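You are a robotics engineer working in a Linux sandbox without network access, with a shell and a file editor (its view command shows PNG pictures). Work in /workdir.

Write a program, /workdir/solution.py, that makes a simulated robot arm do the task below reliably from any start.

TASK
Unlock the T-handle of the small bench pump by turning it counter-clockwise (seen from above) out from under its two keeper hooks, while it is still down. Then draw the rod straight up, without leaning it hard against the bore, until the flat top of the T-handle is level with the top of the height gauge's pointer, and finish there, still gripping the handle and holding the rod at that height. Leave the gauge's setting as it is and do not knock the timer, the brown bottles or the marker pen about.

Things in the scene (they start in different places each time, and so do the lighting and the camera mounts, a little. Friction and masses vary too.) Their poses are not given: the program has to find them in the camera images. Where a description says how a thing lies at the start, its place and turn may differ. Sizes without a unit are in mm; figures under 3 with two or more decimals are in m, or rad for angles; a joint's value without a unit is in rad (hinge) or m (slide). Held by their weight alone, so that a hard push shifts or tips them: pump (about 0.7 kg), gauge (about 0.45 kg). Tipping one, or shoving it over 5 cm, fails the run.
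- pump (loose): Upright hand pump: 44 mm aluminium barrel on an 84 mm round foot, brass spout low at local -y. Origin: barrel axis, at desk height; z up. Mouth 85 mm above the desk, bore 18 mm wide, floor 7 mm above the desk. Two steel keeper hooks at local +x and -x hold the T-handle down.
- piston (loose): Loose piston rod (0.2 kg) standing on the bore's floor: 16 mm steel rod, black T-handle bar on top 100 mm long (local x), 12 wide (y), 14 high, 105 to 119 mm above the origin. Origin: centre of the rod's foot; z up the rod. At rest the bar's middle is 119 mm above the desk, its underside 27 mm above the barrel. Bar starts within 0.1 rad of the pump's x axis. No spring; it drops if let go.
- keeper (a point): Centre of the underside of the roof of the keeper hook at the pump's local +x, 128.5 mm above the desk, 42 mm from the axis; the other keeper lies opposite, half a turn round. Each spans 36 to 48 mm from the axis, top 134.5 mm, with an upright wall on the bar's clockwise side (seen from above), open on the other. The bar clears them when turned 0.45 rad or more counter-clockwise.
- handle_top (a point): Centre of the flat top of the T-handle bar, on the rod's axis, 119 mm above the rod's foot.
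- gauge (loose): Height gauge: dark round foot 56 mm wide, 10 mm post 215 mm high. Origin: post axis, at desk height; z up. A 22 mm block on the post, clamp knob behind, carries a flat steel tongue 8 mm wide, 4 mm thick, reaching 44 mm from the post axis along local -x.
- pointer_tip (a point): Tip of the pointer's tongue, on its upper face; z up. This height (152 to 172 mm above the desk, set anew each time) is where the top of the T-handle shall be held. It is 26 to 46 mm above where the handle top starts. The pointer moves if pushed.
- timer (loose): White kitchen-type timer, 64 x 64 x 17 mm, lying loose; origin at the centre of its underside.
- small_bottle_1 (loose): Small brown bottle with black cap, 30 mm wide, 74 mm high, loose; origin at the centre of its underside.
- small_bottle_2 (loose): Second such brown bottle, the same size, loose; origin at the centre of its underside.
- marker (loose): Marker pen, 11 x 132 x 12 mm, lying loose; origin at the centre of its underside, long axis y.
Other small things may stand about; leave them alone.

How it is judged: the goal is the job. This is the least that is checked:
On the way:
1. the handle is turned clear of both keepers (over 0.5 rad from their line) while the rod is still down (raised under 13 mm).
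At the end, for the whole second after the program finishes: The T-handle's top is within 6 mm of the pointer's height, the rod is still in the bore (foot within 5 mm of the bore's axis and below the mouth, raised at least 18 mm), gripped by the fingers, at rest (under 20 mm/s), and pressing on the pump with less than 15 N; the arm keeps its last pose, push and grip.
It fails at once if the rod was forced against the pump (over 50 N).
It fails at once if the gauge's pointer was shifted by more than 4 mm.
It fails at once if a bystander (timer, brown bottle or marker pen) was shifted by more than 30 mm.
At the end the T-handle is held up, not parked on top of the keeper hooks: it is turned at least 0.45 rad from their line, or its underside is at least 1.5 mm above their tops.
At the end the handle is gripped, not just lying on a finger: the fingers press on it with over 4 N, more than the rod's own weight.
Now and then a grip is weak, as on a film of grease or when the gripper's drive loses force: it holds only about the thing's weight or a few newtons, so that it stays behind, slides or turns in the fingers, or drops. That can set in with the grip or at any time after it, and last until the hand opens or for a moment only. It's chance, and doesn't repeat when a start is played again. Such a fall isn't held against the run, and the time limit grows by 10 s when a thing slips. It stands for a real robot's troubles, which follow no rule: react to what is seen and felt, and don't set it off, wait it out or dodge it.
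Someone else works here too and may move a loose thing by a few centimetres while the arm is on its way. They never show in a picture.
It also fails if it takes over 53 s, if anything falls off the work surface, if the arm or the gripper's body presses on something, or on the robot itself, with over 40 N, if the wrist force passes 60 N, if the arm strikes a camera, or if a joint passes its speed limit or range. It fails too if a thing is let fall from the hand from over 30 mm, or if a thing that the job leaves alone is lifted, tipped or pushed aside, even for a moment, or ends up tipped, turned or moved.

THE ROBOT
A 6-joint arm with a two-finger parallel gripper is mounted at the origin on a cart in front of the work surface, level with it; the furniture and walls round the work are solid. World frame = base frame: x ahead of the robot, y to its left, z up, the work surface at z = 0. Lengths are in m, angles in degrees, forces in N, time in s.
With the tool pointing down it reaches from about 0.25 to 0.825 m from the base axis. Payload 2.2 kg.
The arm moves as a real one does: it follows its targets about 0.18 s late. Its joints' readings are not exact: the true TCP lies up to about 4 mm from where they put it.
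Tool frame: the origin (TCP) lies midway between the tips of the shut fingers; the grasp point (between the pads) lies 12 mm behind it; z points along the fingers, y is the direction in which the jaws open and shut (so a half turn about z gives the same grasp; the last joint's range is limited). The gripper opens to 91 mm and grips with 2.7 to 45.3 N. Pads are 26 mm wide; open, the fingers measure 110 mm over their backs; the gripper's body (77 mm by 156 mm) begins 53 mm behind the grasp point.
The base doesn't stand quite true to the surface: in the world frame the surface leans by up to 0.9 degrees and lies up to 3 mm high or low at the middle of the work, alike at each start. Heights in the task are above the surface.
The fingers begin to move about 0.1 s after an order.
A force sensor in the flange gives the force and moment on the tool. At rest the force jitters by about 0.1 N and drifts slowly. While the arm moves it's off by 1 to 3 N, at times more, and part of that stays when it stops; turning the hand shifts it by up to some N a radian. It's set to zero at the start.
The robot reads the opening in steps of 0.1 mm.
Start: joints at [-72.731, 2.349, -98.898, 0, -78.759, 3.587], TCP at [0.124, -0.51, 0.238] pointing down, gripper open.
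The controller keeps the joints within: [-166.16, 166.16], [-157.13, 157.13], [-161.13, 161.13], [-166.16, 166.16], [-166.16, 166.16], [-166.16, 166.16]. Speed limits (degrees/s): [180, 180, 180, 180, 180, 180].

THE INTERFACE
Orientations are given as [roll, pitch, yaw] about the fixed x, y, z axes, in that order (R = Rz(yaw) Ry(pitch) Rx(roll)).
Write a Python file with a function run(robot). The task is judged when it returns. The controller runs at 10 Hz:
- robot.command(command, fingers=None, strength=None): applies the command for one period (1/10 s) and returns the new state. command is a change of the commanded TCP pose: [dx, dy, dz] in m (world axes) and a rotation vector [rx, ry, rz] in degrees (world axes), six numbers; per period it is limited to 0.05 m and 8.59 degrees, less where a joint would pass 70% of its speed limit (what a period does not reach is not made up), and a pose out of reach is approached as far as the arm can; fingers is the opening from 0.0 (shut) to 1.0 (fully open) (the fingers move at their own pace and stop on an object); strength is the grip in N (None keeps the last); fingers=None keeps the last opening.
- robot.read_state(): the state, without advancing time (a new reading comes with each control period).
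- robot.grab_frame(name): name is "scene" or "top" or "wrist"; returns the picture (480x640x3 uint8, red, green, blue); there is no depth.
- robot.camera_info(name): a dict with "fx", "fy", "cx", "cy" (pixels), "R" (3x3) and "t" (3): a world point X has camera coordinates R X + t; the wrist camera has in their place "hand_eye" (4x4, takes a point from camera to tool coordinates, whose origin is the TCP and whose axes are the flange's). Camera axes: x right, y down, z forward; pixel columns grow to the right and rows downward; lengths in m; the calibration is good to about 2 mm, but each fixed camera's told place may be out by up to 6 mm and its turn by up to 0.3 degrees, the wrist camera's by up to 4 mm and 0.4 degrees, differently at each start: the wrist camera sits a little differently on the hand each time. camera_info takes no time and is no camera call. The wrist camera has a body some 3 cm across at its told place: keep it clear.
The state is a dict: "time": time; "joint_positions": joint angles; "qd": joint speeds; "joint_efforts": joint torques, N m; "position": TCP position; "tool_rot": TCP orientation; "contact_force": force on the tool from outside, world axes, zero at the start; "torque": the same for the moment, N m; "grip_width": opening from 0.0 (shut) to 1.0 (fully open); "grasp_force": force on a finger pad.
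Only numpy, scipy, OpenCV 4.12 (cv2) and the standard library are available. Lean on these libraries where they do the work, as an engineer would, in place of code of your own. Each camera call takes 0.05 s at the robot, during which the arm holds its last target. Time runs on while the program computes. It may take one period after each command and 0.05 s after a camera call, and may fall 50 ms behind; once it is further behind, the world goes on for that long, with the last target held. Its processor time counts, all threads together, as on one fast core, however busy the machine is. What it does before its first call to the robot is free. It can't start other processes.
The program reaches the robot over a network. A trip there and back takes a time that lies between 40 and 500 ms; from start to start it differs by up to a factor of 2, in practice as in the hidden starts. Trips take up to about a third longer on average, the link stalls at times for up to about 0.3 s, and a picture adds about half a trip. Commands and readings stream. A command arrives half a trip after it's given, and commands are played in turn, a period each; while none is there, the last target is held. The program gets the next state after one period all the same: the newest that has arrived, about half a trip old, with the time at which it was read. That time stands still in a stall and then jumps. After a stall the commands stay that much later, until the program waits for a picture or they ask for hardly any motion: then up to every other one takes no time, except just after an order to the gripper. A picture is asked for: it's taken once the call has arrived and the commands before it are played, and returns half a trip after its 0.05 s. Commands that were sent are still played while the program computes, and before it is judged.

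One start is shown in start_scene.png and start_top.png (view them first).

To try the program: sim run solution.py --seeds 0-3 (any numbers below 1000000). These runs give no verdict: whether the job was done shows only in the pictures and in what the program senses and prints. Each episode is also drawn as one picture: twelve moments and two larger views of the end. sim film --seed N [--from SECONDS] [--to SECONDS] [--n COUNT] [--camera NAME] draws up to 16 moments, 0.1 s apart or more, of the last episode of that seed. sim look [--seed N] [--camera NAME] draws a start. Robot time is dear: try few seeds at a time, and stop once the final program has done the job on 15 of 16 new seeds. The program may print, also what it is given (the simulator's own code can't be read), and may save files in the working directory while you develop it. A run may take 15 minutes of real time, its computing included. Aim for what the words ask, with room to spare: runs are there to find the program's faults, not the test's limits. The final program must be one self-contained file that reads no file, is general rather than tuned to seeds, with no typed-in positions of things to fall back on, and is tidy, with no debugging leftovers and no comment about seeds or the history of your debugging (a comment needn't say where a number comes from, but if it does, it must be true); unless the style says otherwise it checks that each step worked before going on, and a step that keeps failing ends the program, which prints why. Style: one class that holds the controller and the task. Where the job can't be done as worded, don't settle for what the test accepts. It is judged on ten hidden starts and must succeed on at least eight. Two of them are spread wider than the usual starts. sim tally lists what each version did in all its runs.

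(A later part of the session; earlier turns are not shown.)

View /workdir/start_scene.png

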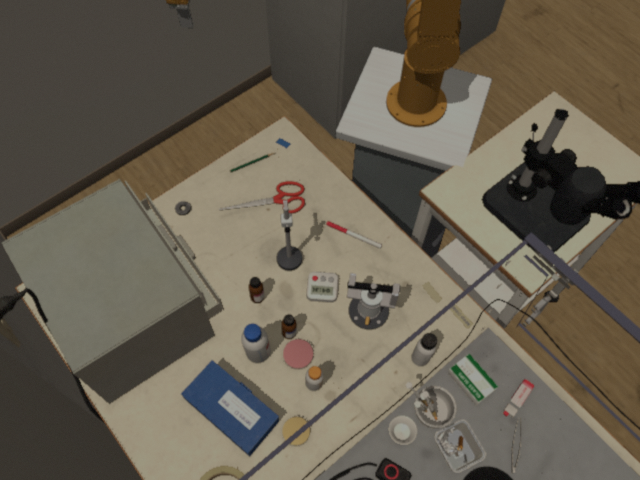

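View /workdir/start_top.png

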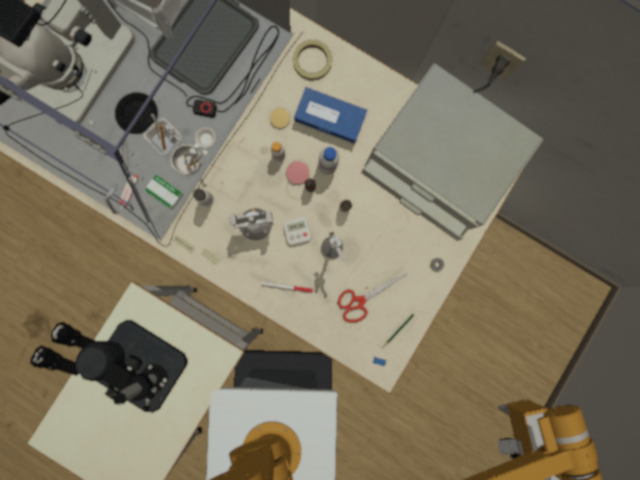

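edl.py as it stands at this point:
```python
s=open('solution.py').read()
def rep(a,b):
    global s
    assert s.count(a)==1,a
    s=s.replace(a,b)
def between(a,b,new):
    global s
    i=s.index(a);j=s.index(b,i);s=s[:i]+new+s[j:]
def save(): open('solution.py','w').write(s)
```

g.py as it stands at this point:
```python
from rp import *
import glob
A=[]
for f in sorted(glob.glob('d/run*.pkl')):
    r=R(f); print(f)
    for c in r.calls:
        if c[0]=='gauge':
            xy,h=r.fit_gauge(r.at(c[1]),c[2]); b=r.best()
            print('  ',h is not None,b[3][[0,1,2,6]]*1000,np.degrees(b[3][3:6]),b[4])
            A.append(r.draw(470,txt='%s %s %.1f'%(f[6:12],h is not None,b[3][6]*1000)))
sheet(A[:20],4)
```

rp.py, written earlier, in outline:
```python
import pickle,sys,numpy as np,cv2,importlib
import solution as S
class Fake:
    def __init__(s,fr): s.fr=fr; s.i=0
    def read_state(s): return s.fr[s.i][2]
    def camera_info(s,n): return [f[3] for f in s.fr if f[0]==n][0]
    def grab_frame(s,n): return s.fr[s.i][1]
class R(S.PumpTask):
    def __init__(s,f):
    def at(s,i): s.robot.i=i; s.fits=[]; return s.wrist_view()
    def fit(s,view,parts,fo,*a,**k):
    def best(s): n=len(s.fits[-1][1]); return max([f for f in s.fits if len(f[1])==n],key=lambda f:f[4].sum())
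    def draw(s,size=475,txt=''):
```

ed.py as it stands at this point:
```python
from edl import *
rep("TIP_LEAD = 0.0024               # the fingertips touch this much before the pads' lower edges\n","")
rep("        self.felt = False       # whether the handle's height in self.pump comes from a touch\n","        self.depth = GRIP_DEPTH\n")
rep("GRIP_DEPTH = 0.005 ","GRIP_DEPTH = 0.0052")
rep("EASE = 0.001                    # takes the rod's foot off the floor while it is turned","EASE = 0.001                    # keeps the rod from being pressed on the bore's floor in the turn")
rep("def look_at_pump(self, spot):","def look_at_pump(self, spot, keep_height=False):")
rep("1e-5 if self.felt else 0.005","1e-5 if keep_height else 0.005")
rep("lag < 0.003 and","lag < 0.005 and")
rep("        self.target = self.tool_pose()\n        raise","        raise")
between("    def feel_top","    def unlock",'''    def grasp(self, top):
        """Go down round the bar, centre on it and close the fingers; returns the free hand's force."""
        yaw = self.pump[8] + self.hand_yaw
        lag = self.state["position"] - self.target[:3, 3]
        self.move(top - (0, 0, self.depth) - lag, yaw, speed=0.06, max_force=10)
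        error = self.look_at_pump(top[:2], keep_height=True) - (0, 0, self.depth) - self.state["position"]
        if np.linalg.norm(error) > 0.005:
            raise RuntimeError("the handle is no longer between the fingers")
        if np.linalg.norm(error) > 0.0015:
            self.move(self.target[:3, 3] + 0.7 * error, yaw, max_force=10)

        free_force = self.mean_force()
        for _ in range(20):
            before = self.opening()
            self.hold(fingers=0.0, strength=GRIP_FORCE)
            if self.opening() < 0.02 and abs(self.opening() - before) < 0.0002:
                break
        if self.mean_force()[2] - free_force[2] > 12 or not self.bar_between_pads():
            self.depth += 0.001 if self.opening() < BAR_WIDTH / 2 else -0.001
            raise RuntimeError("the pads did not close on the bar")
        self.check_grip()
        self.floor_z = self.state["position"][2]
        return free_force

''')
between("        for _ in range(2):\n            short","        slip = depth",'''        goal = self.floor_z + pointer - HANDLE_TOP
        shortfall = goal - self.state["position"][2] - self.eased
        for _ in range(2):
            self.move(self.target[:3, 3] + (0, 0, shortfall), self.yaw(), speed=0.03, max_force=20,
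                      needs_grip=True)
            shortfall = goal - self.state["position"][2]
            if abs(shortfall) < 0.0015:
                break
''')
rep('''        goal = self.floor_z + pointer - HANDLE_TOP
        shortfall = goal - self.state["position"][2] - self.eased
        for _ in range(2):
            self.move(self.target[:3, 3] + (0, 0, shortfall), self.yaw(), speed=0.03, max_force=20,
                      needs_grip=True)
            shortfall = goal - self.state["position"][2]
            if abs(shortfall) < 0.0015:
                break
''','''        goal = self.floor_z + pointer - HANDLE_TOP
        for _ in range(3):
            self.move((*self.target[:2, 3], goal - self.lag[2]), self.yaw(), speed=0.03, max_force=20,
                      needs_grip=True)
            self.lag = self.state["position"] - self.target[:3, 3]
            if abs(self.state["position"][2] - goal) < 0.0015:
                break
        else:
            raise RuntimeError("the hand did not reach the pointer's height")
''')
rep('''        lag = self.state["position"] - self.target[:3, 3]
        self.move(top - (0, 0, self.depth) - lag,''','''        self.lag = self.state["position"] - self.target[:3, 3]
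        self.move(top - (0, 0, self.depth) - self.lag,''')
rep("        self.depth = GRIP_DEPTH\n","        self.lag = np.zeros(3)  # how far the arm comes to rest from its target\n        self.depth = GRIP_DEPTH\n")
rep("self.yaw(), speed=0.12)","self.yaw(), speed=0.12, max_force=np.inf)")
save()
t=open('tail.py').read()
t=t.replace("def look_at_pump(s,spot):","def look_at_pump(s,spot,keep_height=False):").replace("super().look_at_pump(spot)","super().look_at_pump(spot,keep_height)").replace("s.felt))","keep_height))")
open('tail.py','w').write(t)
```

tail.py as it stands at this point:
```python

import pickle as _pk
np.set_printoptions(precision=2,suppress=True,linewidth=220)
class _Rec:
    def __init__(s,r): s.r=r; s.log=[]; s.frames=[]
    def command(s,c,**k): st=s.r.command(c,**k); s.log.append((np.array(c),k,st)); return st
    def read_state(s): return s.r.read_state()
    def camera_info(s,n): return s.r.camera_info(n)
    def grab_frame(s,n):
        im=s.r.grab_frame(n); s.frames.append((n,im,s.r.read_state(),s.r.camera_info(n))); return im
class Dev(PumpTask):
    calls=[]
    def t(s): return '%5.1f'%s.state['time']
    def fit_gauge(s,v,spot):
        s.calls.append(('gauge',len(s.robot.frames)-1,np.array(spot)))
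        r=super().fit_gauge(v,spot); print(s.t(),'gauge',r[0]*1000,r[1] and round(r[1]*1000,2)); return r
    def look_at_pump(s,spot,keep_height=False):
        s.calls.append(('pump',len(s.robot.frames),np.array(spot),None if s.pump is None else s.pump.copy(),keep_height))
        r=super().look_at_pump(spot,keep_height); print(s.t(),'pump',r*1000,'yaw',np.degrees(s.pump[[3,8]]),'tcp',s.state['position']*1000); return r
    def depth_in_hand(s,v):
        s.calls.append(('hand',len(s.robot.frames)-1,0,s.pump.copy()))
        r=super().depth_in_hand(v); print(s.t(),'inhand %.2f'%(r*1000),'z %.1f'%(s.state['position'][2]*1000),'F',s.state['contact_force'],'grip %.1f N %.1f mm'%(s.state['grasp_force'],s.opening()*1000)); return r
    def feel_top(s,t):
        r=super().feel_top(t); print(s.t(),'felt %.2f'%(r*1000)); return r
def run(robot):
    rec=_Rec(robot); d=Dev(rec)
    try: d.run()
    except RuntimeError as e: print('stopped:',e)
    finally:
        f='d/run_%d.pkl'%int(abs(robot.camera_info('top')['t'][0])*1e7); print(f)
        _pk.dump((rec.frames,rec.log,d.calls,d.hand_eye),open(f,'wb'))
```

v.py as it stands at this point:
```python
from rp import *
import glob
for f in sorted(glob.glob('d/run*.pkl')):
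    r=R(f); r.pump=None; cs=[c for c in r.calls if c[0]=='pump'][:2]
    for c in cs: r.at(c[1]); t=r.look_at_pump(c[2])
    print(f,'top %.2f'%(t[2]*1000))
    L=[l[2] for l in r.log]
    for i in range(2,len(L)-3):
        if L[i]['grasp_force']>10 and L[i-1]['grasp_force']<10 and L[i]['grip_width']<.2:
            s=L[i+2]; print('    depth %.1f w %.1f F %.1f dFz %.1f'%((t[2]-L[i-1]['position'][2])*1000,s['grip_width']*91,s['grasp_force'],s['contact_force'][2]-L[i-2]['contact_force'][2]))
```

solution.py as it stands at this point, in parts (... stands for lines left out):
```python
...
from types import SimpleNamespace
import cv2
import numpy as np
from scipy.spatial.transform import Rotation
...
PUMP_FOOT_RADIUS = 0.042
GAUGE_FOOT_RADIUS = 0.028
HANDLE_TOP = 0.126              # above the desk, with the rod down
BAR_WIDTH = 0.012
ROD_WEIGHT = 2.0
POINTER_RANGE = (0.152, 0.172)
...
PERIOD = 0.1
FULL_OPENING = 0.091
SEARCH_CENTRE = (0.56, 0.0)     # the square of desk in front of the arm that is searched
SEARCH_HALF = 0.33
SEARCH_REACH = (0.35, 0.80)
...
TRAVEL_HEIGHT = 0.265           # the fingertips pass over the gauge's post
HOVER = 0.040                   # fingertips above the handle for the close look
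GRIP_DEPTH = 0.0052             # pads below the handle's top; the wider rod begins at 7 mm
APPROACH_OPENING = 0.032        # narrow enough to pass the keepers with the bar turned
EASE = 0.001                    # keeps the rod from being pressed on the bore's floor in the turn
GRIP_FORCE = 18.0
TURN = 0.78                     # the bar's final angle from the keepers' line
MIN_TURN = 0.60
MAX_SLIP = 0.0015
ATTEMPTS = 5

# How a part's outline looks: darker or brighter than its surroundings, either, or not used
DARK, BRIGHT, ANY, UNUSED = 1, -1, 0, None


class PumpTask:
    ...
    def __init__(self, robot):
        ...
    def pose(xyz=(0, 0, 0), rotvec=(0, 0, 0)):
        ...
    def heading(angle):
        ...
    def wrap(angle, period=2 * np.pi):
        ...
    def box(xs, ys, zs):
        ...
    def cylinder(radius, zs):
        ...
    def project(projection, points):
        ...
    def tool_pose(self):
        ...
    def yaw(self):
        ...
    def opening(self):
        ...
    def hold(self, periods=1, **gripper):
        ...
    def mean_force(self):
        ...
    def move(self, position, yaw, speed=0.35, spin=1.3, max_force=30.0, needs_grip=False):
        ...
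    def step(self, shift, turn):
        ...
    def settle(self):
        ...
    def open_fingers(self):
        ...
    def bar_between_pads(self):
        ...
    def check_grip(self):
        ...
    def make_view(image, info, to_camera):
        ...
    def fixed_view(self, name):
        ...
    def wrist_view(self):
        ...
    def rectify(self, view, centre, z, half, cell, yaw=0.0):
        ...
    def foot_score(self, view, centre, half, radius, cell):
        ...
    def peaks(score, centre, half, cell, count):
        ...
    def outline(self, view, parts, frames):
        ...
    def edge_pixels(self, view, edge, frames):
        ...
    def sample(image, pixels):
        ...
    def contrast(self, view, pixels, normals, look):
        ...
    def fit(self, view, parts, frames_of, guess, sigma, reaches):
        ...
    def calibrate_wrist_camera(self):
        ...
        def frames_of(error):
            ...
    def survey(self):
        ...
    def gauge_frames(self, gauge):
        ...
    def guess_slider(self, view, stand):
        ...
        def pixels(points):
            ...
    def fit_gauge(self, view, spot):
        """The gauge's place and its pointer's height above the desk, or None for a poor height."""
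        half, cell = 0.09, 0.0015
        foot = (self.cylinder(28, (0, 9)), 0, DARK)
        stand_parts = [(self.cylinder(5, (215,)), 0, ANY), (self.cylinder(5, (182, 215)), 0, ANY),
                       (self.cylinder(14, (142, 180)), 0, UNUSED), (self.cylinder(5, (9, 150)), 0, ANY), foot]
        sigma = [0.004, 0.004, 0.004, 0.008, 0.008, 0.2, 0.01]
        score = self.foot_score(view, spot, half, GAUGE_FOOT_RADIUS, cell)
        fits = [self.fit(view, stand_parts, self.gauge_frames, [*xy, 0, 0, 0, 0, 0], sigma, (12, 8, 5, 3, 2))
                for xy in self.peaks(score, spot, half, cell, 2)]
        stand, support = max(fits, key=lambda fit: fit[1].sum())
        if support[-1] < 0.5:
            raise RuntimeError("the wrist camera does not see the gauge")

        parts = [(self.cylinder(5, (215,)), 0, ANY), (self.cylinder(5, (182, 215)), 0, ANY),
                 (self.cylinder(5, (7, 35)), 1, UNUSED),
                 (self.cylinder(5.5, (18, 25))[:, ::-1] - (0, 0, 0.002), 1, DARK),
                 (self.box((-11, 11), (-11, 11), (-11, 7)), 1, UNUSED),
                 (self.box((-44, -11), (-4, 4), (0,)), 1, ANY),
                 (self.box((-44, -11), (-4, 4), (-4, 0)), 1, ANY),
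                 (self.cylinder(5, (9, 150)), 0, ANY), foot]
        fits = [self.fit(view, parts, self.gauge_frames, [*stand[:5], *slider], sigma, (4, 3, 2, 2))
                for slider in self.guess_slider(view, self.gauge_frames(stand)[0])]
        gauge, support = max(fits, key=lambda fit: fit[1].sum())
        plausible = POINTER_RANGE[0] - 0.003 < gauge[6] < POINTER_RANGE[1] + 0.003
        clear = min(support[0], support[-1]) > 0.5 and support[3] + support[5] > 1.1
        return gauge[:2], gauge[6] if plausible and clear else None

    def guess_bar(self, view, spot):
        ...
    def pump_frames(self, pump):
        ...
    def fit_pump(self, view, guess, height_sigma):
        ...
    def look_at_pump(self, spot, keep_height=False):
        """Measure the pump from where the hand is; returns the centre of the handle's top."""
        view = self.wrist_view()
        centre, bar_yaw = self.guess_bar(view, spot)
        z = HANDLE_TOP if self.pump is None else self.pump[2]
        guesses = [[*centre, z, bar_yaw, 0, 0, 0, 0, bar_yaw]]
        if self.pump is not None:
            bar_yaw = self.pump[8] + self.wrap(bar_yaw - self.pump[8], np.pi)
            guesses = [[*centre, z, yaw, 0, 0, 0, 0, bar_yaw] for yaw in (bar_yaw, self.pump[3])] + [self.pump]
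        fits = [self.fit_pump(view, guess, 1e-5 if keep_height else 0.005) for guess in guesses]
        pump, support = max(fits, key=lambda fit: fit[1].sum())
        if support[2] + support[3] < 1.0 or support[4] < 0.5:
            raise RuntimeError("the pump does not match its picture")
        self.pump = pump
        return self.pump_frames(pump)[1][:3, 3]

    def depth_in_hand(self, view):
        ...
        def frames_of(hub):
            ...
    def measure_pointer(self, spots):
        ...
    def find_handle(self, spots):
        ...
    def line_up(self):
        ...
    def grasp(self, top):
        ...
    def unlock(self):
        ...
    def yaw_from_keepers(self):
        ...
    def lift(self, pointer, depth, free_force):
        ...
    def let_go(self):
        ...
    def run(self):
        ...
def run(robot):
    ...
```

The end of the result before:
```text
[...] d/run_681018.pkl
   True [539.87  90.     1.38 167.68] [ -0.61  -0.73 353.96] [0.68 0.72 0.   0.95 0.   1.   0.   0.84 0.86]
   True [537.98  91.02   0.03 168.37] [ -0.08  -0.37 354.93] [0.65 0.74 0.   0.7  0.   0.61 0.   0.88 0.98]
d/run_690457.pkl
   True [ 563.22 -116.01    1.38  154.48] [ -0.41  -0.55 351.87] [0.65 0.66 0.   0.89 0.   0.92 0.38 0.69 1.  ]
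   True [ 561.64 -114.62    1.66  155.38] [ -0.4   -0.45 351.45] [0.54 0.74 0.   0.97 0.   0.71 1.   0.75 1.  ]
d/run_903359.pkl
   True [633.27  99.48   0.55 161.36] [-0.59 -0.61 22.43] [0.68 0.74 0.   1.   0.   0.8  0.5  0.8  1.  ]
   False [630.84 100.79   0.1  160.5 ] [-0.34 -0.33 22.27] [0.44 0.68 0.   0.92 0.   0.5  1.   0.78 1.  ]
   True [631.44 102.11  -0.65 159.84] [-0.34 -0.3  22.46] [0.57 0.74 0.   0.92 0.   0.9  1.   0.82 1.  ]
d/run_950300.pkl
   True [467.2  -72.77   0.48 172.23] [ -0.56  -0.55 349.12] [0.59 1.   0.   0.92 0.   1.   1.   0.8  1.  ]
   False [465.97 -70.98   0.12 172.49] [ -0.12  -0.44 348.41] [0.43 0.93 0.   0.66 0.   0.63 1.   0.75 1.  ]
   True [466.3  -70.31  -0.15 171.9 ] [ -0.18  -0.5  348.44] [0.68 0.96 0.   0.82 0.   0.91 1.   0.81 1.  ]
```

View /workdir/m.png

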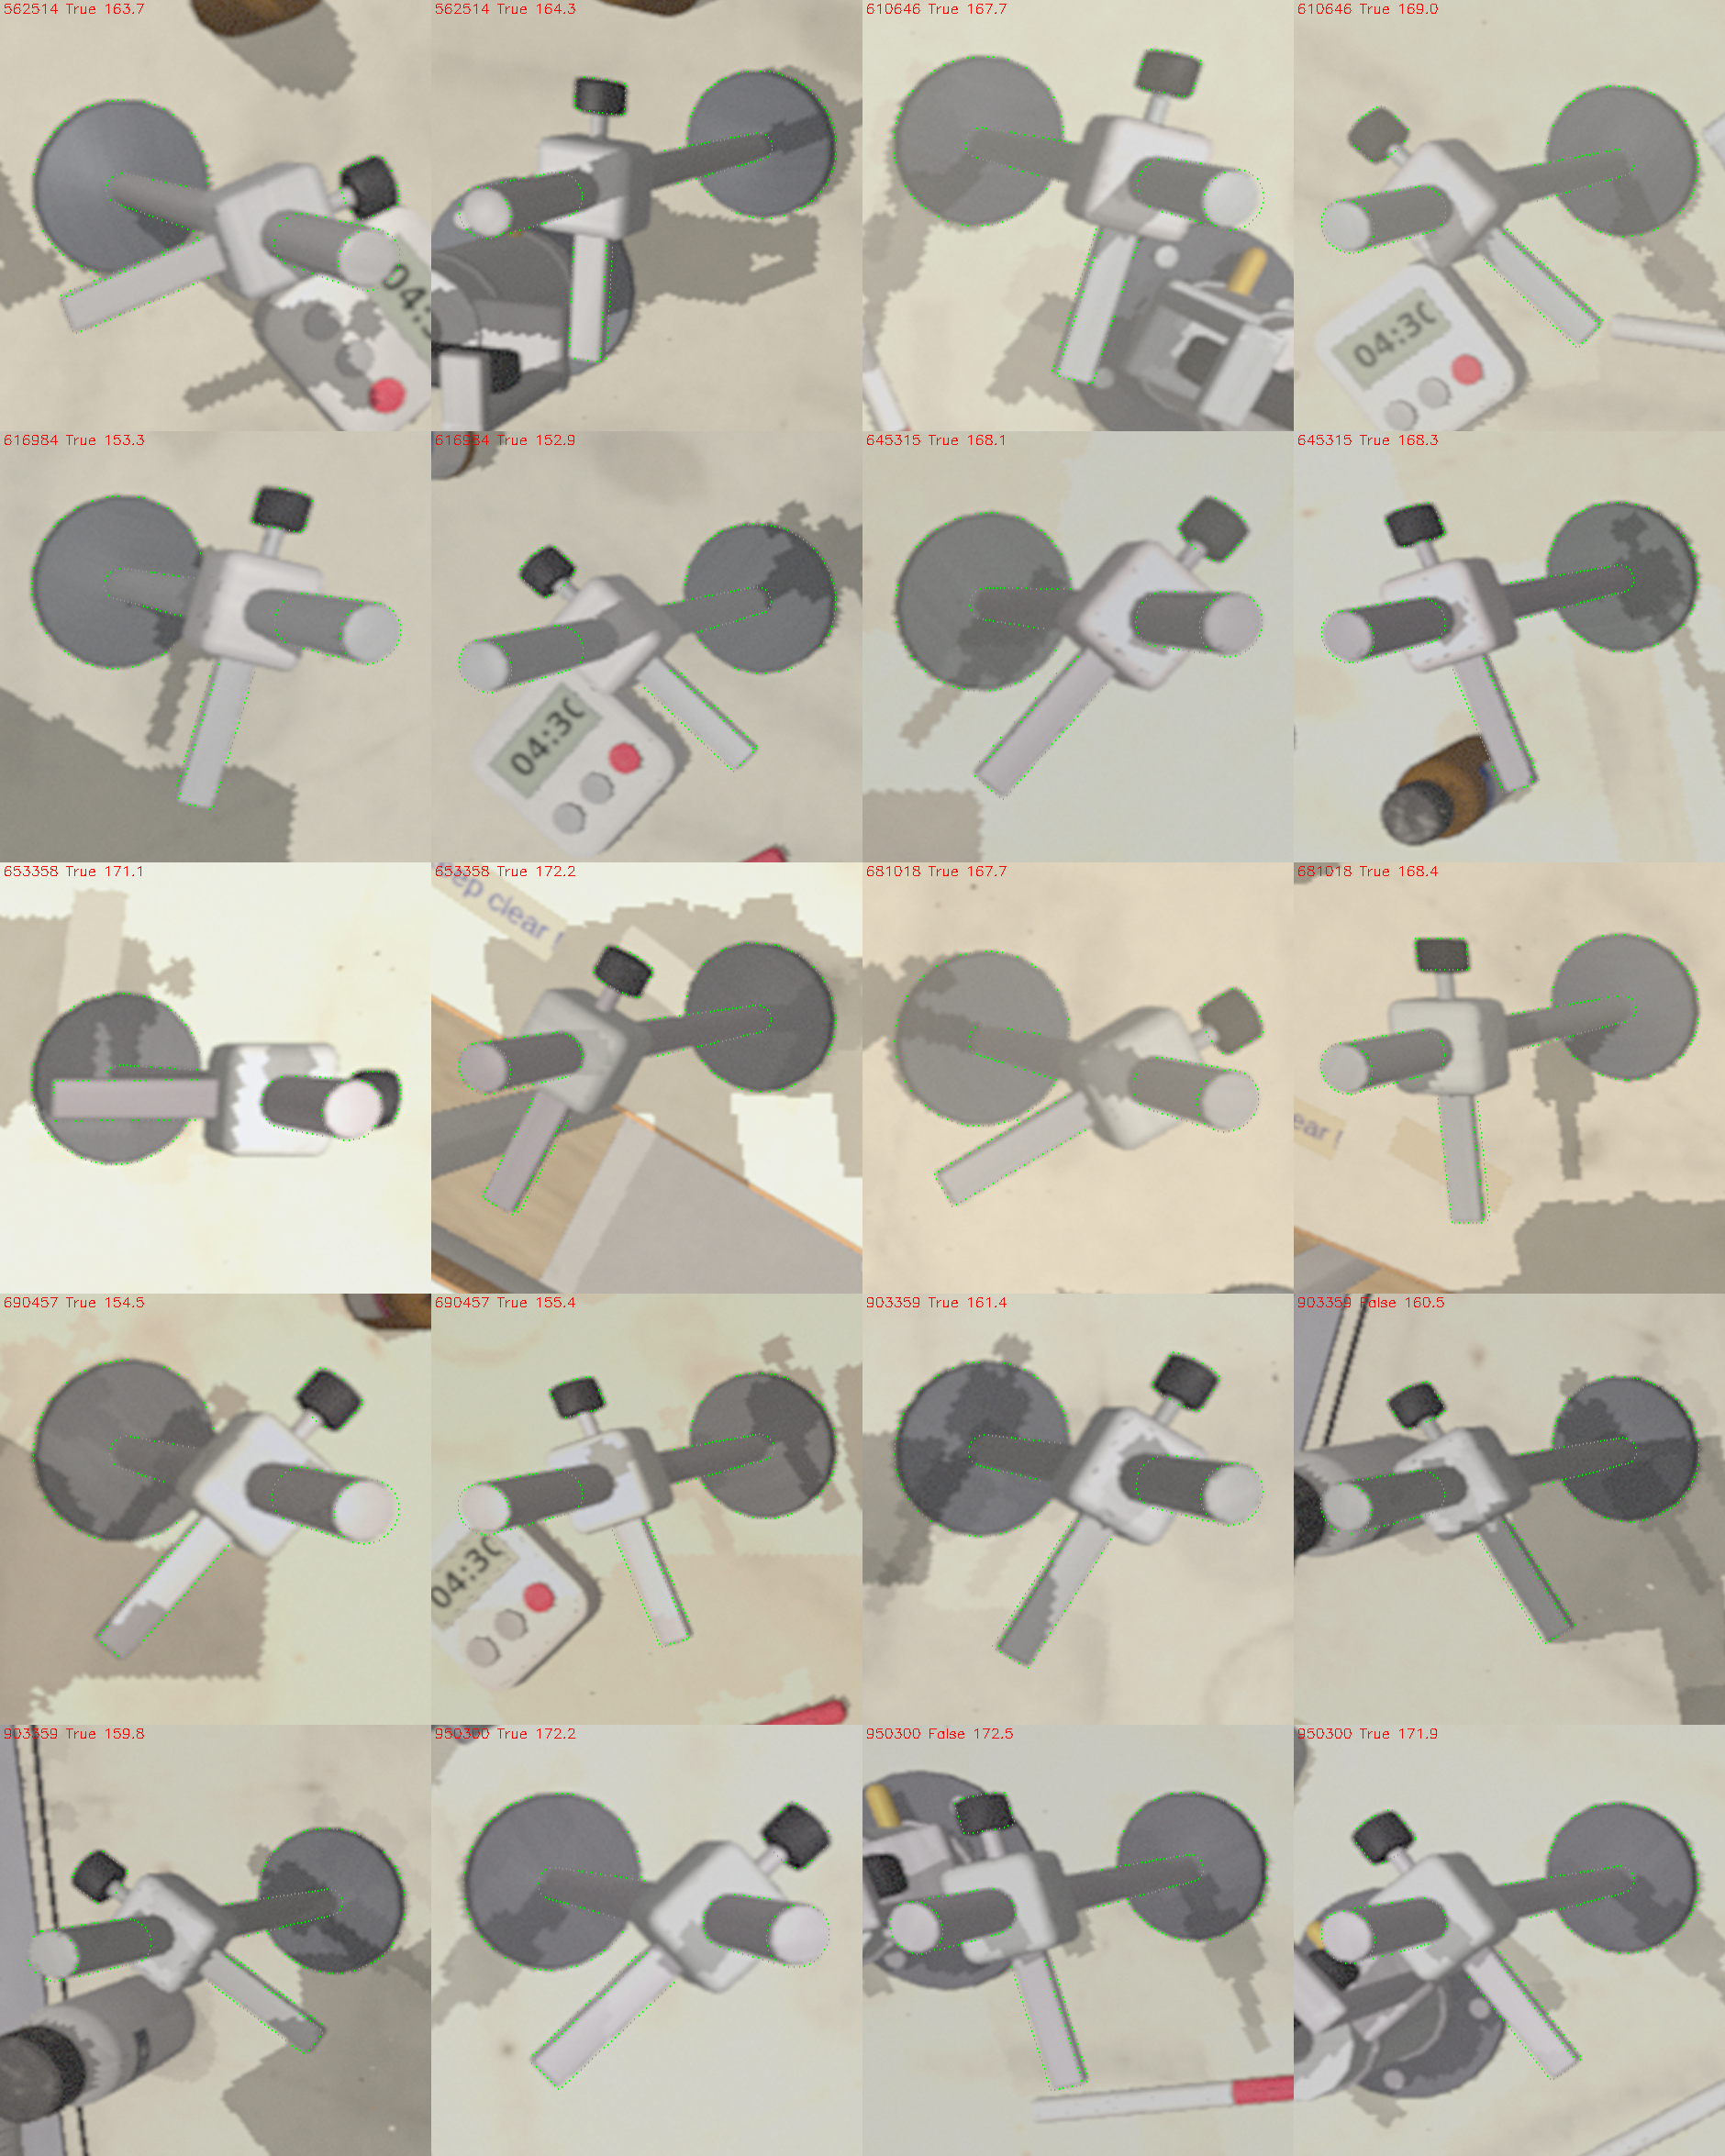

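```bash
cd /workdir; cat > ed.py <<'E'
from edl import *
rep('''        stand_parts = [(self.cylinder(5, (215,)), 0, ANY), (self.cylinder(5, (182, 215)), 0, ANY),
                       (self.cylinder(14, (142, 180)), 0, UNUSED), (self.cylinder(5, (9, 150)), 0, ANY), foot]''','''        head = [(self.cylinder(4.6, (214.6,)), 0, ANY), (self.cylinder(5, (182, 214)), 0, ANY)]
        base = [(self.cylinder(5, (9, 150)), 0, ANY), (self.cylinder(28, (0, 9)), 0, DARK)]
        stand_parts = [*head, (self.cylinder(14, (142, 180)), 0, UNUSED), *base]''')
rep("        foot = (self.cylinder(28, (0, 9)), 0, DARK)\n","")
between("        parts = [(self.cylinder(5, (215,))","        fits = [self.fit(view, parts, self.gauge",'''        knob = self.cylinder(5.5, (18, 25))[:, ::-1] - (0, 0, 0.002)
        parts = [*head, (self.cylinder(5, (7, 35)), 1, UNUSED), (knob, 1, DARK),
                 (self.box((-11, 11), (-11, 11), (-11, 7)), 1, UNUSED),
                 (self.box((-44, -11), (-4, 4), (0,)), 1, ANY),
                 (self.box((-44, -11), (-4, 4), (-4, 0)), 1, ANY), *base]
''')
rep("        clear = min(support[0], support[-1]) > 0.5 and support[3] + support[5] > 1.1\n","        post_top, knob, tongue, foot = support[[0, 3, 5, -1]]\n        clear = post_top > 0.4 and foot > 0.5 and knob + tongue > 1.1\n")
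save()
E
python3 ed.py; python3 g.py; cat solution.py tail.py > dev.py; sim run dev.py --seeds 8-11
```

```text
d/run_562514.pkl
   True [563.34 -67.75   3.21 164.13] [ -0.63  -0.66 329.97] [0.82 0.65 0.   0.92 0.   0.92 0.44 0.66 0.97]
   True [562.   -66.43   0.13 164.84] [ -0.46  -0.46 329.98] [1.   0.54 0.   0.86 0.   0.98 0.31 0.92 0.92]
d/run_610646.pkl
   True [520.48  -7.93   1.22 168.09] [-0.32 -0.78 29.53] [1.   0.71 0.   0.76 0.   0.85 1.   0.71 0.97]
   True [518.61  -8.13   0.79 167.9 ] [-0.46 -0.64 28.73] [0.94 0.74 0.   0.76 0.   0.86 1.   0.69 1.  ]
d/run_616984.pkl
   True [ 523.59 -126.45    0.94  152.15] [-0.38 -0.44 16.29] [0.94 0.67 0.   0.94 0.   1.   0.76 0.76 1.  ]
   True [ 522.81 -124.32   -0.02  151.79] [-0.31 -0.44 15.99] [0.94 0.78 0.   0.91 0.   0.97 1.   0.44 0.91]
d/run_645315.pkl
   True [ 535.94 -244.3     3.25  166.78] [ -0.57  -0.5  338.3 ] [0.85 0.71 0.   0.92 0.   0.54 0.5  0.38 1.  ]
   True [ 535.02 -242.53    1.31  167.63] [ -0.38  -0.41 337.84] [0.88 0.78 0.   0.95 0.   0.75 1.   0.82 1.  ]
d/run_653358.pkl
   True [472.34 140.53  -0.36 170.03] [ -0.35  -0.61 329.64] [0.91 0.95 0.   1.   0.   0.7  0.   0.71 1.  ]
   True [470.58 141.41  -1.97 171.06] [ -0.39  -0.54 329.71] [0.94 0.8  0.   1.   0.   0.73 0.32 0.75 0.98]
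d/run_681018.pkl
   True [539.77  90.1    1.93 166.42] [ -0.47  -0.63 354.39] [0.91 0.71 0.   0.89 0.   0.71 1.   0.87 0.87]
   True [537.99  90.87   0.61 167.39] [-0.23 -0.38 -5.13] [0.91 0.77 0.   0.65 0.   0.73 0.   0.88 0.98]
d/run_690457.pkl
   True [ 563.2  -115.96    1.76  154.91] [ -0.48  -0.59 351.87] [0.85 0.71 0.   0.91 0.   0.98 0.6  0.69 1.  ]
   True [ 561.65 -114.55    1.38  155.79] [ -0.37  -0.44 351.53] [0.88 0.77 0.   0.97 0.   0.71 1.   0.78 1.  ]
d/run_903359.pkl
   True [633.19  99.56   1.15 160.12] [-0.5  -0.54 22.46] [0.88 0.72 0.   1.   0.   0.65 0.8  0.83 1.  ]
   True [630.81 100.73   0.37 160.51] [-0.33 -0.3  22.23] [1.   0.71 0.   0.94 0.   0.5  1.   0.82 1.  ]
   True [631.42 102.1   -0.58 160.  ] [-0.31 -0.3  22.44] [0.94 0.75 0.   0.92 0.   0.9  1.   0.82 1.  ]
d/run_950300.pkl
   True [467.11 -72.61   1.3  170.99] [ -0.46  -0.5  349.09] [0.91 0.9  0.   0.92 0.   1.   1.   0.77 1.  ]
   True [465.91 -71.2    0.97 171.24] [ -0.22  -0.41 348.29] [0.97 0.72 0.   0.68 0.   0.65 1.   0.75 1.  ]
   True [466.18 -70.43   0.52 170.89] [ -0.25  -0.41 348.46] [1.   0.79 0.   0.82 0.   0.93 1.   0.83 1.  ]
seed 8: ran (22.53 s, 0.47 s of it while the program computed)
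  peaks (forces smoothed over 0.04 s; joint_speed as a share of its limit): {'wrist_N': 2.93, 'joint_speed': 0.36}
  printed:
      4.1 gauge [ 563.18 -115.97] 154.95
      6.3 gauge [ 561.62 -114.56] 155.67
      9.5 pump [506.31 155.46 126.75] yaw [110.21 109.72] tcp [463.68 160.1  265.79]
     13.3 pump [506.02 155.85 126.38] yaw [110.44 109.3 ] tcp [506.51 154.96 167.72]
     15.3 pump [506.07 156.   126.38] yaw [109.9  109.16] tcp [505.98 155.9  121.13]
     18.9 inhand 5.42 z 121.0 F [ 5.98 -1.58  1.03] grip 18.0 N 11.8 mm
     21.0 inhand 5.39 z 150.1 F [ 3.98 -0.78 -2.7 ] grip 18.0 N 11.8 mm
    holding the handle's top at 155.1 mm; the pointer is at 155.3 mm
    d/run_690457.pkl
seed 9: ran (22.27 s, 0.53 s of it while the program computed)
  peaks (forces smoothed over 0.04 s; joint_speed as a share of its limit): {'wrist_N': 2.82, 'joint_speed': 0.34}
  printed:
      4.3 gauge [520.49  -7.94] 168.24
      6.5 gauge [518.61  -8.17] 167.91
      9.0 pump [ 519.05 -113.06  129.22] yaw [109.2  107.31] tcp [484.19 -79.71 265.84]
     12.2 pump [ 518.44 -112.48  128.  ] yaw [109.25 107.23] tcp [ 519.17 -113.61  170.17]
     14.3 pump [ 518.5  -111.97  128.  ] yaw [109.48 107.2 ] tcp [ 518.46 -112.16  122.72]
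     17.9 inhand 5.57 z 122.7 F [-0.85  1.93  0.64] grip 18.0 N 11.8 mm
     20.8 inhand 5.55 z 164.5 F [-2.11  3.11 -2.87] grip 18.0 N 11.8 mm
    holding the handle's top at 167.9 mm; the pointer is at 168.1 mm
    d/run_610646.pkl
seed 10: ran (22.83 s, 0.46 s of it while the program computed)
  peaks (forces smoothed over 0.04 s; joint_speed as a share of its limit): {'wrist_N': 2.38, 'joint_speed': 0.39}
  printed:
      4.0 gauge [ 505.89 -154.47] 167.04
      6.2 gauge [ 505.1 -152.8] 166.07
      8.9 pump [483.03 -23.42 127.89] yaw [66.84 68.8 ] tcp [441.77   5.13 266.48]
     13.2 pump [483.19 -23.31 127.09] yaw [65.86 68.43] tcp [483.18 -24.   168.83]
     15.2 pump [483.29 -23.07 127.09] yaw [65.81 68.38] tcp [483.18 -23.33 121.87]
     18.6 inhand 4.99 z 121.8 F [-0.71 -1.2   0.34] grip 18.0 N 11.8 mm
     21.3 inhand 4.92 z 162.1 F [-1.63 -0.73 -2.27] grip 18.0 N 11.8 mm
    holding the handle's top at 166.3 mm; the pointer is at 166.6 mm
    d/run_787902.pkl
seed 11: ran (21.69 s, 0.42 s of it while the program computed)
  peaks (forces smoothed over 0.04 s; joint_speed as a share of its limit): {'wrist_N': 2.77, 'joint_speed': 0.39}
  printed:
      3.7 gauge [ 624.24 -152.64] 155.89
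      5.7 gauge [ 622.37 -151.2 ] 157.06
      8.4 pump [483.58  -6.53 127.74] yaw [58.29 61.3 ] tcp [433.01  12.3  265.85]
     12.7 pump [484.18  -5.97 127.56] yaw [58.1  60.81] tcp [483.78  -6.89 168.78]
     14.7 pump [484.35  -5.96 127.56] yaw [58.22 60.74] tcp [484.13  -6.16 122.26]
     18.0 inhand 5.70 z 122.2 F [ 0.77 -0.92  0.97] grip 18.0 N 11.8 mm
     20.2 inhand 5.69 z 152.4 F [-1.06 -0.94 -2.26] grip 18.0 N 11.8 mm
    holding the handle's top at 156.2 mm; the pointer is at 156.5 mm
    d/run_761240.pkl
seed 8 drawn, picture: /workdir/pics/film_31_8.png
seed 9 drawn, picture: /workdir/pics/film_31_9.png
seed 10 drawn, picture: /workdir/pics/film_31_10.png
seed 11 drawn, picture: /workdir/pics/film_31_11.png
4 run
```

View /workdir/pics/film_31_9.png

```bash
cd /workdir; cat solution.py tail.py > dev.py; sim run dev.py --seeds 20-27 | grep -v -e drawn
```

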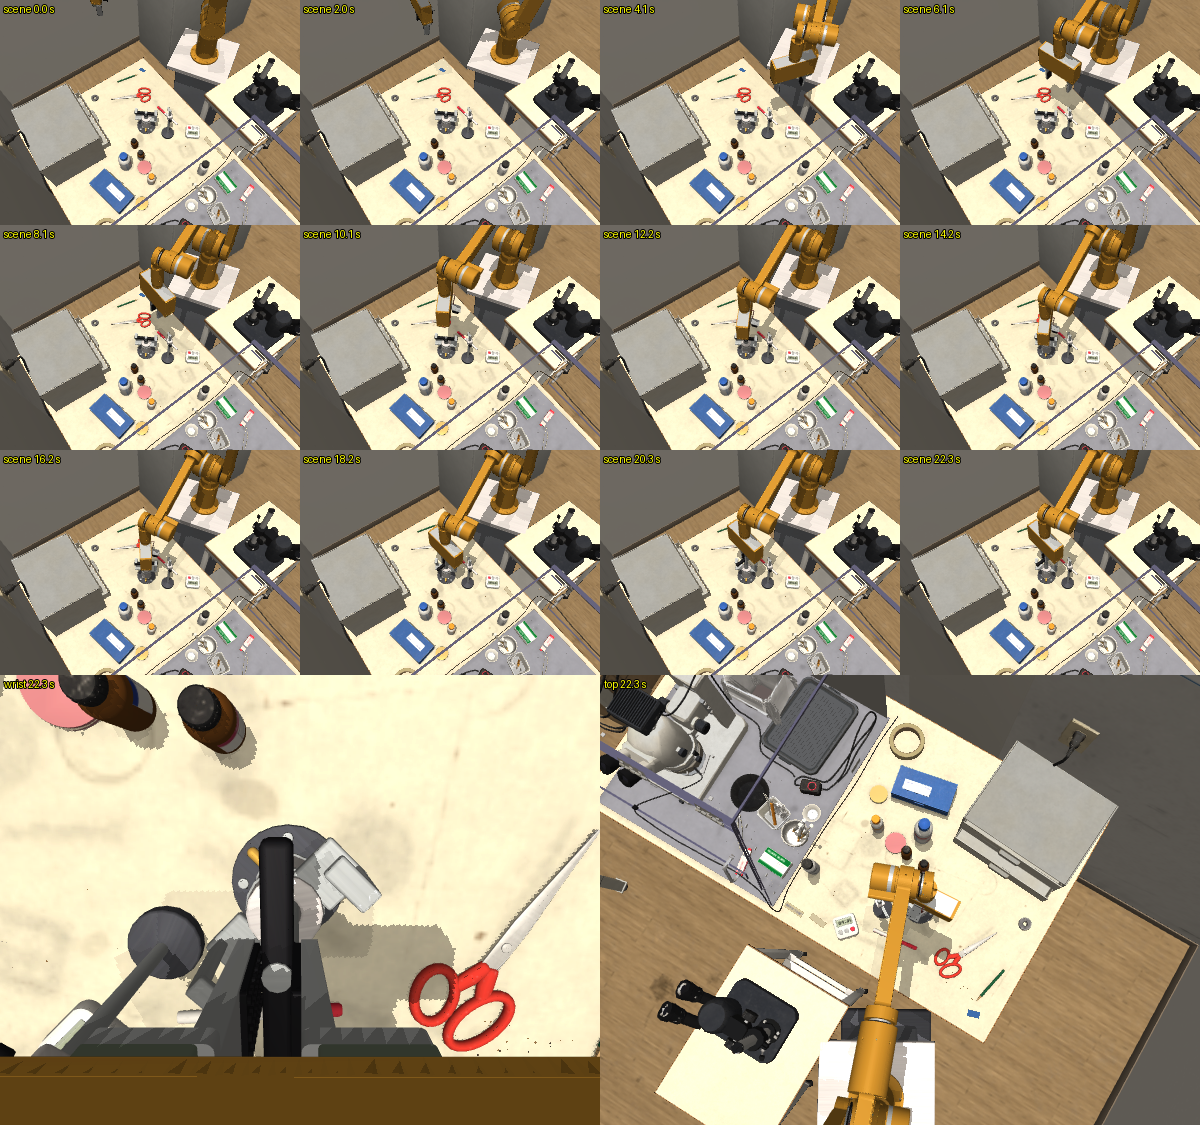

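```text
seed 20: ran (21.08 s, 0.37 s of it while the program computed)
  peaks (forces smoothed over 0.04 s; joint_speed as a share of its limit): {'wrist_N': 2.48, 'joint_speed': 0.36}
  printed:
      4.5 gauge [573.14  14.09] 152.39
      6.5 gauge [571.68  15.74] 152.24
      8.9 pump [ 572.4  -126.41  128.92] yaw [91.78 92.06] tcp [ 535.52 -101.06  265.87]
     12.2 pump [ 572.62 -126.33  128.37] yaw [91.95 92.  ] tcp [ 572.57 -126.96  169.99]
     14.2 pump [ 572.61 -126.35  128.37] yaw [91.59 91.96] tcp [ 572.43 -126.91  123.04]
     17.6 inhand 4.72 z 122.9 F [-4.7  -2.93  0.73] grip 18.0 N 11.8 mm
     19.6 inhand 4.67 z 148.9 F [-4.48 -0.87 -2.05] grip 18.0 N 11.8 mm
    holding the handle's top at 151.9 mm; the pointer is at 152.3 mm
    d/run_864274.pkl
seed 21: ran (21.81 s, 0.47 s of it while the program computed)
  peaks (forces smoothed over 0.04 s; joint_speed as a share of its limit): {'wrist_N': 3.38, 'joint_speed': 0.39}
  printed:
      3.7 gauge [ 464.62 -106.01] 154.97
      5.8 gauge [ 462.9  -105.14] 156.11
      8.6 pump [565.28  55.85 127.96] yaw [66.18 68.01] tcp [522.06  75.18 265.89]
     12.8 pump [565.36  56.48 127.6 ] yaw [63.91 67.55] tcp [565.5   55.3  169.03]
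     14.9 pump [565.55  56.51 127.6 ] yaw [61.22 67.6 ] tcp [565.21  56.83 122.18]
     18.2 inhand 5.45 z 122.1 F [ 0.22 -0.23  0.76] grip 18.0 N 11.8 mm
     20.3 inhand 5.02 z 151.4 F [-0.79 -0.18 -3.31] grip 18.0 N 11.8 mm
    holding the handle's top at 154.8 mm; the pointer is at 155.5 mm
    d/run_942885.pkl
seed 22: ran (21.11 s, 0.46 s of it while the program computed)
  peaks (forces smoothed over 0.04 s; joint_speed as a share of its limit): {'wrist_N': 2.99, 'joint_speed': 0.32}
  printed:
      4.3 gauge [534.64 101.19] 157.86
      6.5 gauge [532.67 101.34] 158.16
      9.1 pump [ 509.13 -237.69  128.81] yaw [101.41 102.56] tcp [ 474.67 -197.78  265.91]
     11.9 pump [ 508.65 -237.08  128.67] yaw [100.77 102.51] tcp [ 509.2  -238.35  169.87]
     13.9 pump [ 508.74 -236.79  128.66] yaw [100.84 102.28] tcp [ 508.69 -236.83  123.32]
     17.3 inhand 5.37 z 123.2 F [ 0.23 -2.34  1.03] grip 18.0 N 11.8 mm
     19.6 inhand 5.34 z 154.9 F [-0.38  0.29 -2.92] grip 18.0 N 11.8 mm
    holding the handle's top at 157.7 mm; the pointer is at 158.0 mm
    d/run_778839.pkl
seed 23: ran (22.74 s, 0.48 s of it while the program computed)
  peaks (forces smoothed over 0.04 s; joint_speed as a share of its limit): {'wrist_N': 3.56, 'joint_speed': 0.39}
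  printed:
      3.8 gauge [ 603.51 -159.75] 159.8
      6.0 gauge [ 602.33 -157.56] 161.12
      8.9 pump [481.4    3.86 127.25] yaw [63.96 62.1 ] tcp [440.32  23.31 265.81]
     13.2 pump [482.31   4.19 127.46] yaw [64.32 61.83] tcp [481.59   3.51 168.27]
     15.3 pump [482.39   4.35 127.46] yaw [63.89 61.7 ] tcp [482.27   3.78 122.17]
     18.8 inhand 5.46 z 122.1 F [-0.43  0.18  0.48] grip 18.0 N 11.8 mm
     21.2 inhand 5.37 z 156.3 F [-2.24  0.37 -2.74] grip 18.0 N 11.8 mm
    holding the handle's top at 160.2 mm; the pointer is at 160.5 mm
    d/run_1098066.pkl
seed 24: ran (21.37 s, 0.58 s of it while the program computed)
  peaks (forces smoothed over 0.04 s; joint_speed as a share of its limit): {'wrist_N': 3.48, 'joint_speed': 0.39}
  printed:
      4.0 gauge [519.6    3.41] None
      5.9 gauge [518.59   3.84] 152.66
      7.4 gauge [518.8    4.15] 152.64
      9.2 pump [451.27 -86.08 128.31] yaw [90.48 96.35] tcp [409.55 -54.51 265.79]
     12.6 pump [451.06 -85.64 126.8 ] yaw [90.69 96.13] tcp [451.47 -86.57 169.36]
     14.6 pump [451.02 -85.25 126.8 ] yaw [90.57 96.02] tcp [450.98 -85.64 121.47]
     17.9 inhand 5.99 z 121.4 F [-0.93 -2.72  0.86] grip 18.0 N 11.8 mm
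     19.9 inhand 5.91 z 147.7 F [-1.74 -1.21 -3.49] grip 18.0 N 11.8 mm
    holding the handle's top at 152.3 mm; the pointer is at 152.6 mm
    d/run_559150.pkl
seed 25: ran (21.15 s, 0.62 s of it while the program computed)
  peaks (forces smoothed over 0.04 s; joint_speed as a share of its limit): {'wrist_N': 2.69, 'joint_speed': 0.37}
  printed:
      3.3 gauge [ 514.42 -214.02] 167.04
      5.2 gauge [ 513.8  -213.34] 166.7
      7.9 pump [514.13 -48.05 127.74] yaw [81.39 82.02] tcp [466.88 -24.   265.7 ]
     11.7 pump [513.62 -48.14 127.86] yaw [81.36 81.72] tcp [514.34 -48.57 168.81]
     13.7 pump [513.6  -48.06 127.85] yaw [81.54 81.51] tcp [513.5  -48.53 122.5 ]
     17.0 inhand 5.67 z 122.4 F [-0.75 -1.05  1.44] grip 18.0 N 11.8 mm
     19.7 inhand 5.59 z 163.0 F [-2.02 -0.09 -1.75] grip 18.0 N 11.8 mm
    holding the handle's top at 166.5 mm; the pointer is at 166.9 mm
    d/run_1014830.pkl
seed 26: ran (21.21 s, 0.58 s of it while the program computed)
  peaks (forces smoothed over 0.04 s; joint_speed as a share of its limit): {'wrist_N': 2.81, 'joint_speed': 0.36}
  printed:
      3.5 gauge [ 511.24 -219.94] 161.16
      5.5 gauge [ 511.34 -217.78] 161.95
      8.7 pump [558.23  58.48 128.27] yaw [104.4  110.48] tcp [509.79  78.33 265.82]
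     12.1 pump [558.25  58.51 127.49] yaw [104.86 110.16] tcp [558.44  58.   169.33]
     14.1 pump [558.21  58.49 127.49] yaw [104.87 110.  ] tcp [558.24  57.98 122.15]
     17.3 inhand 5.25 z 122.1 F [-0.49 -1.61  0.85] grip 18.0 N 11.8 mm
     19.7 inhand 5.22 z 157.3 F [-1.79  0.26 -2.95] grip 18.0 N 11.8 mm
    holding the handle's top at 161.2 mm; the pointer is at 161.6 mm
    d/run_721897.pkl
seed 27: ran (22.63 s, 0.54 s of it while the program computed)
  peaks (forces smoothed over 0.04 s; joint_speed as a share of its limit): {'wrist_N': 2.76, 'joint_speed': 0.35}
  printed:
      4.4 gauge [499.25  82.66] 168.82
      6.6 gauge [497.35  82.64] 170.11
      9.5 pump [ 499.48 -249.06  129.77] yaw [78.13 82.96] tcp [ 473.37 -207.41  265.89]
     12.8 pump [ 499.43 -248.45  129.24] yaw [78.63 82.84] tcp [ 499.52 -249.66  170.74]
     14.8 pump [ 499.56 -248.32  129.24] yaw [78.66 82.64] tcp [ 499.52 -248.18  123.98]
     18.1 inhand 5.10 z 123.9 F [-0.52  1.37 -0.35] grip 18.0 N 11.8 mm
     21.1 inhand 5.07 z 167.2 F [-1.11  1.81 -2.13] grip 18.0 N 11.8 mm
    holding the handle's top at 169.3 mm; the pointer is at 169.5 mm
    d/run_1061013.pkl
8 run
```

```bash
cd /workdir; cat > ed.py <<'E'
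from edl import *
rep("MAX_SLIP = 0.0015","MAX_SLIP = 0.001")
rep('''def look_at_pump(self, spot, keep_height=False):
        """Measure the pump from where the hand is; returns the centre of the handle's top."""''','''def look_at_pump(self, spot, straddling=False):
        """Measure the pump from where the hand is; returns the centre of the handle's top.

        A hand that straddles the bar hides one keeper, so that look only places the handle sideways.
        """''')
rep("1e-5 if keep_height else 0.005","1e-5 if straddling else 0.005")
rep("        self.pump = pump\n","        if not straddling:\n            self.pump = pump\n")
rep("keep_height=True","straddling=True")
rep("support[4] < 0.5","support[4] < 0.4")
save()
t=open('tail.py').read().replace("keep_height","straddling");open('tail.py','w').write(t)
E
python3 ed.py
cat > v.py <<'E'
from rp import *
import glob
rng=np.random.default_rng(0)
r=R('d/run_559150.pkl');c=r.calls[0];print(r.fit_gauge(r.at(c[1]),c[2]),r.best()[3][6],r.best()[4]);cv2.imwrite('m.png',r.draw(600))
for f in sorted(glob.glob('d/run*.pkl')):
    r=R(f); out=[]
    g=[c for c in r.calls if c[0]=='gauge'][:2]; p=[c for c in r.calls if c[0]=='pump'][:2]
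    orig=list(r.fr)
    for mode in range(3):
        if mode: r.fr[:]=[(n,np.clip(cv2.GaussianBlur(im.astype(float),(0,0),.8)*(.5 if mode==1 else 1.35)+rng.normal(0,3,im.shape),0,255).astype('uint8'),s,i) for n,im,s,i in orig]
        r.robot.i=0; r.hand_eye=np.array(r.wrist['hand_eye']); r.calibrate_wrist_camera()
        class F2(Fake):
            def grab_frame(s,n): return [x[1] for x in s.fr if x[0]==n][0]
        old=r.robot; r.robot=F2(r.fr); ps,gs=r.survey(); r.robot=old
        o='%s'%('ok' if np.linalg.norm(ps[0]-p[0][2])<.01 and np.linalg.norm(gs[0]-g[0][2])<.01 else 'SURVEY')
        for c in g:
            a=rng.uniform(0,6.3)
            try: h=r.fit_gauge(r.at(c[1]),c[2]+.05*r.heading(a))[1]; o+=' %s'%(h and round(h*1000,1))
            except RuntimeError as e: o+=' GFAIL'
        r.pump=None
        for c in p:
            r.at(c[1]); a=rng.uniform(0,6.3)
            try: t=r.look_at_pump(c[2]+.05*r.heading(a))
            except RuntimeError as e: o+=' PFAIL'
        out.append(o+' %s'%(t*1000).round(1))
    print(f[6:13],' | '.join(out))
E
python3 v.py
```

View /workdir/m.png

```text
(array([0.52, 0.  ]), None) 0.1560137018969918 [0.91 0.6  0.   0.13 0.   0.84 1.   0.76 1.  ]
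1014830 ok 167.1 166.7 [513.6 -48.1 127.9] | ok 157.2 166.5 [513.7 -48.1 127.5] | ok 167.0 166.7 [513.6 -48.1 127.8]
1061013 ok 168.8 170.1 [ 499.4 -248.4  129.2] | ok 169.1 170.1 [ 499.4 -248.4  129.2] | ok 169.5 170.5 [ 499.4 -248.4  129.3]
1098066 ok 159.8 161.1 [482.3   4.2 127.4] | ok 159.8 153.1 [482.4   4.2 127.3] | ok 159.8 159.9 [482.4   4.3 127.3]
559150. ok 151.0 152.6 [451.1 -85.6 126.8] | ok 150.9 152.8 [451.1 -85.7 126.8] | ok 151.1 152.7 [451.  -85.6 126.8]
562514. ok 164.1 164.8 [546.   46.3 127.9] | ok 164.3 164.6 [546.   46.3 127.9] | ok 164.3 164.8 [546.   46.4 127.9]
610646. ok 168.1 167.9 [ 518.4 -112.5  128. ] | ok 168.1 167.8 [ 518.4 -112.4  127.8] | ok 168.0 167.8 [ 518.4 -112.5  128. ]
616984. ok 152.2 151.8 [537.2 160.1 126.7] | ok 152.0 151.8 [537.1 160.1 126.6] | ok 152.1 151.7 [537.2 160.  126.6]
645315. ok 166.8 167.6 [669.1  78.3 126.9] | ok 166.5 167.6 [669.1  78.3 126.8] | ok 166.8 167.6 [669.1  78.3 126.9]
653358. ok 170.0 171.1 [ 453.4 -100.   126.6] | ok 170.1 171.5 [ 453.4 -100.   126.7] | ok 170.5 171.1 [ 453.4 -100.   126.6]
681018. ok 166.4 167.4 [542.3 -71.  127.9] | ok 166.4 None [542.3 -71.1 128.3] | ok 166.6 167.1 [542.3 -71.1 128.3]
690457. ok 155.0 155.7 [506.  155.9 126.4] | ok 155.0 155.7 [506.  155.9 126.4] | ok 154.9 155.6 [506.  155.9 126.2]
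721897. ok 161.1 161.6 [558.2  58.5 127.5] | ok 161.1 161.5 [558.2  58.5 127.6] | ok 161.2 161.9 [558.2  58.6 127.4]
761240. ok 155.9 157.1 [484.2  -6.  127.6] | ok 156.0 156.8 [484.2  -5.9 127.3] | ok 155.9 156.8 [484.2  -5.9 127.7]
778839. ok 157.8 158.2 [ 508.7 -237.1  128.6] | ok 158.1 158.2 [ 508.6 -237.   128.6] | ok 157.9 157.9 [ 508.6 -237.   128.6]
787902. ok 167.0 166.1 [483.2 -23.3 127. ] | ok 166.8 166.1 [483.3 -23.2 126.9] | ok 166.9 166.1 [483.2 -23.3 127. ]
864274. ok 152.3 152.2 [ 572.6 -126.3  128.4] | ok 152.7 152.5 [ 572.6 -126.3  128.3] | ok 152.4 152.4 [ 572.6 -126.2  128.2]
903359. ok 160.1 160.5 [ 594.7 -227.   128.9] | ok 160.1 159.6 [ 594.7 -226.9  129. ] | ok 160.1 159.7 [ 594.7 -226.9  128.7]
942885. ok 155.0 156.1 [565.4  56.5 127.3] | ok 155.1 156.1 [565.3  56.6 127.4] | ok 155.9 156.4 [565.4  56.6 127.4]
950300. ok 171.0 171.2 [500.4  25.8 127. ] | ok 170.9 171.4 [500.5  25.8 127.2] | ok 171.0 171.3 [500.5  25.9 126.8]
```

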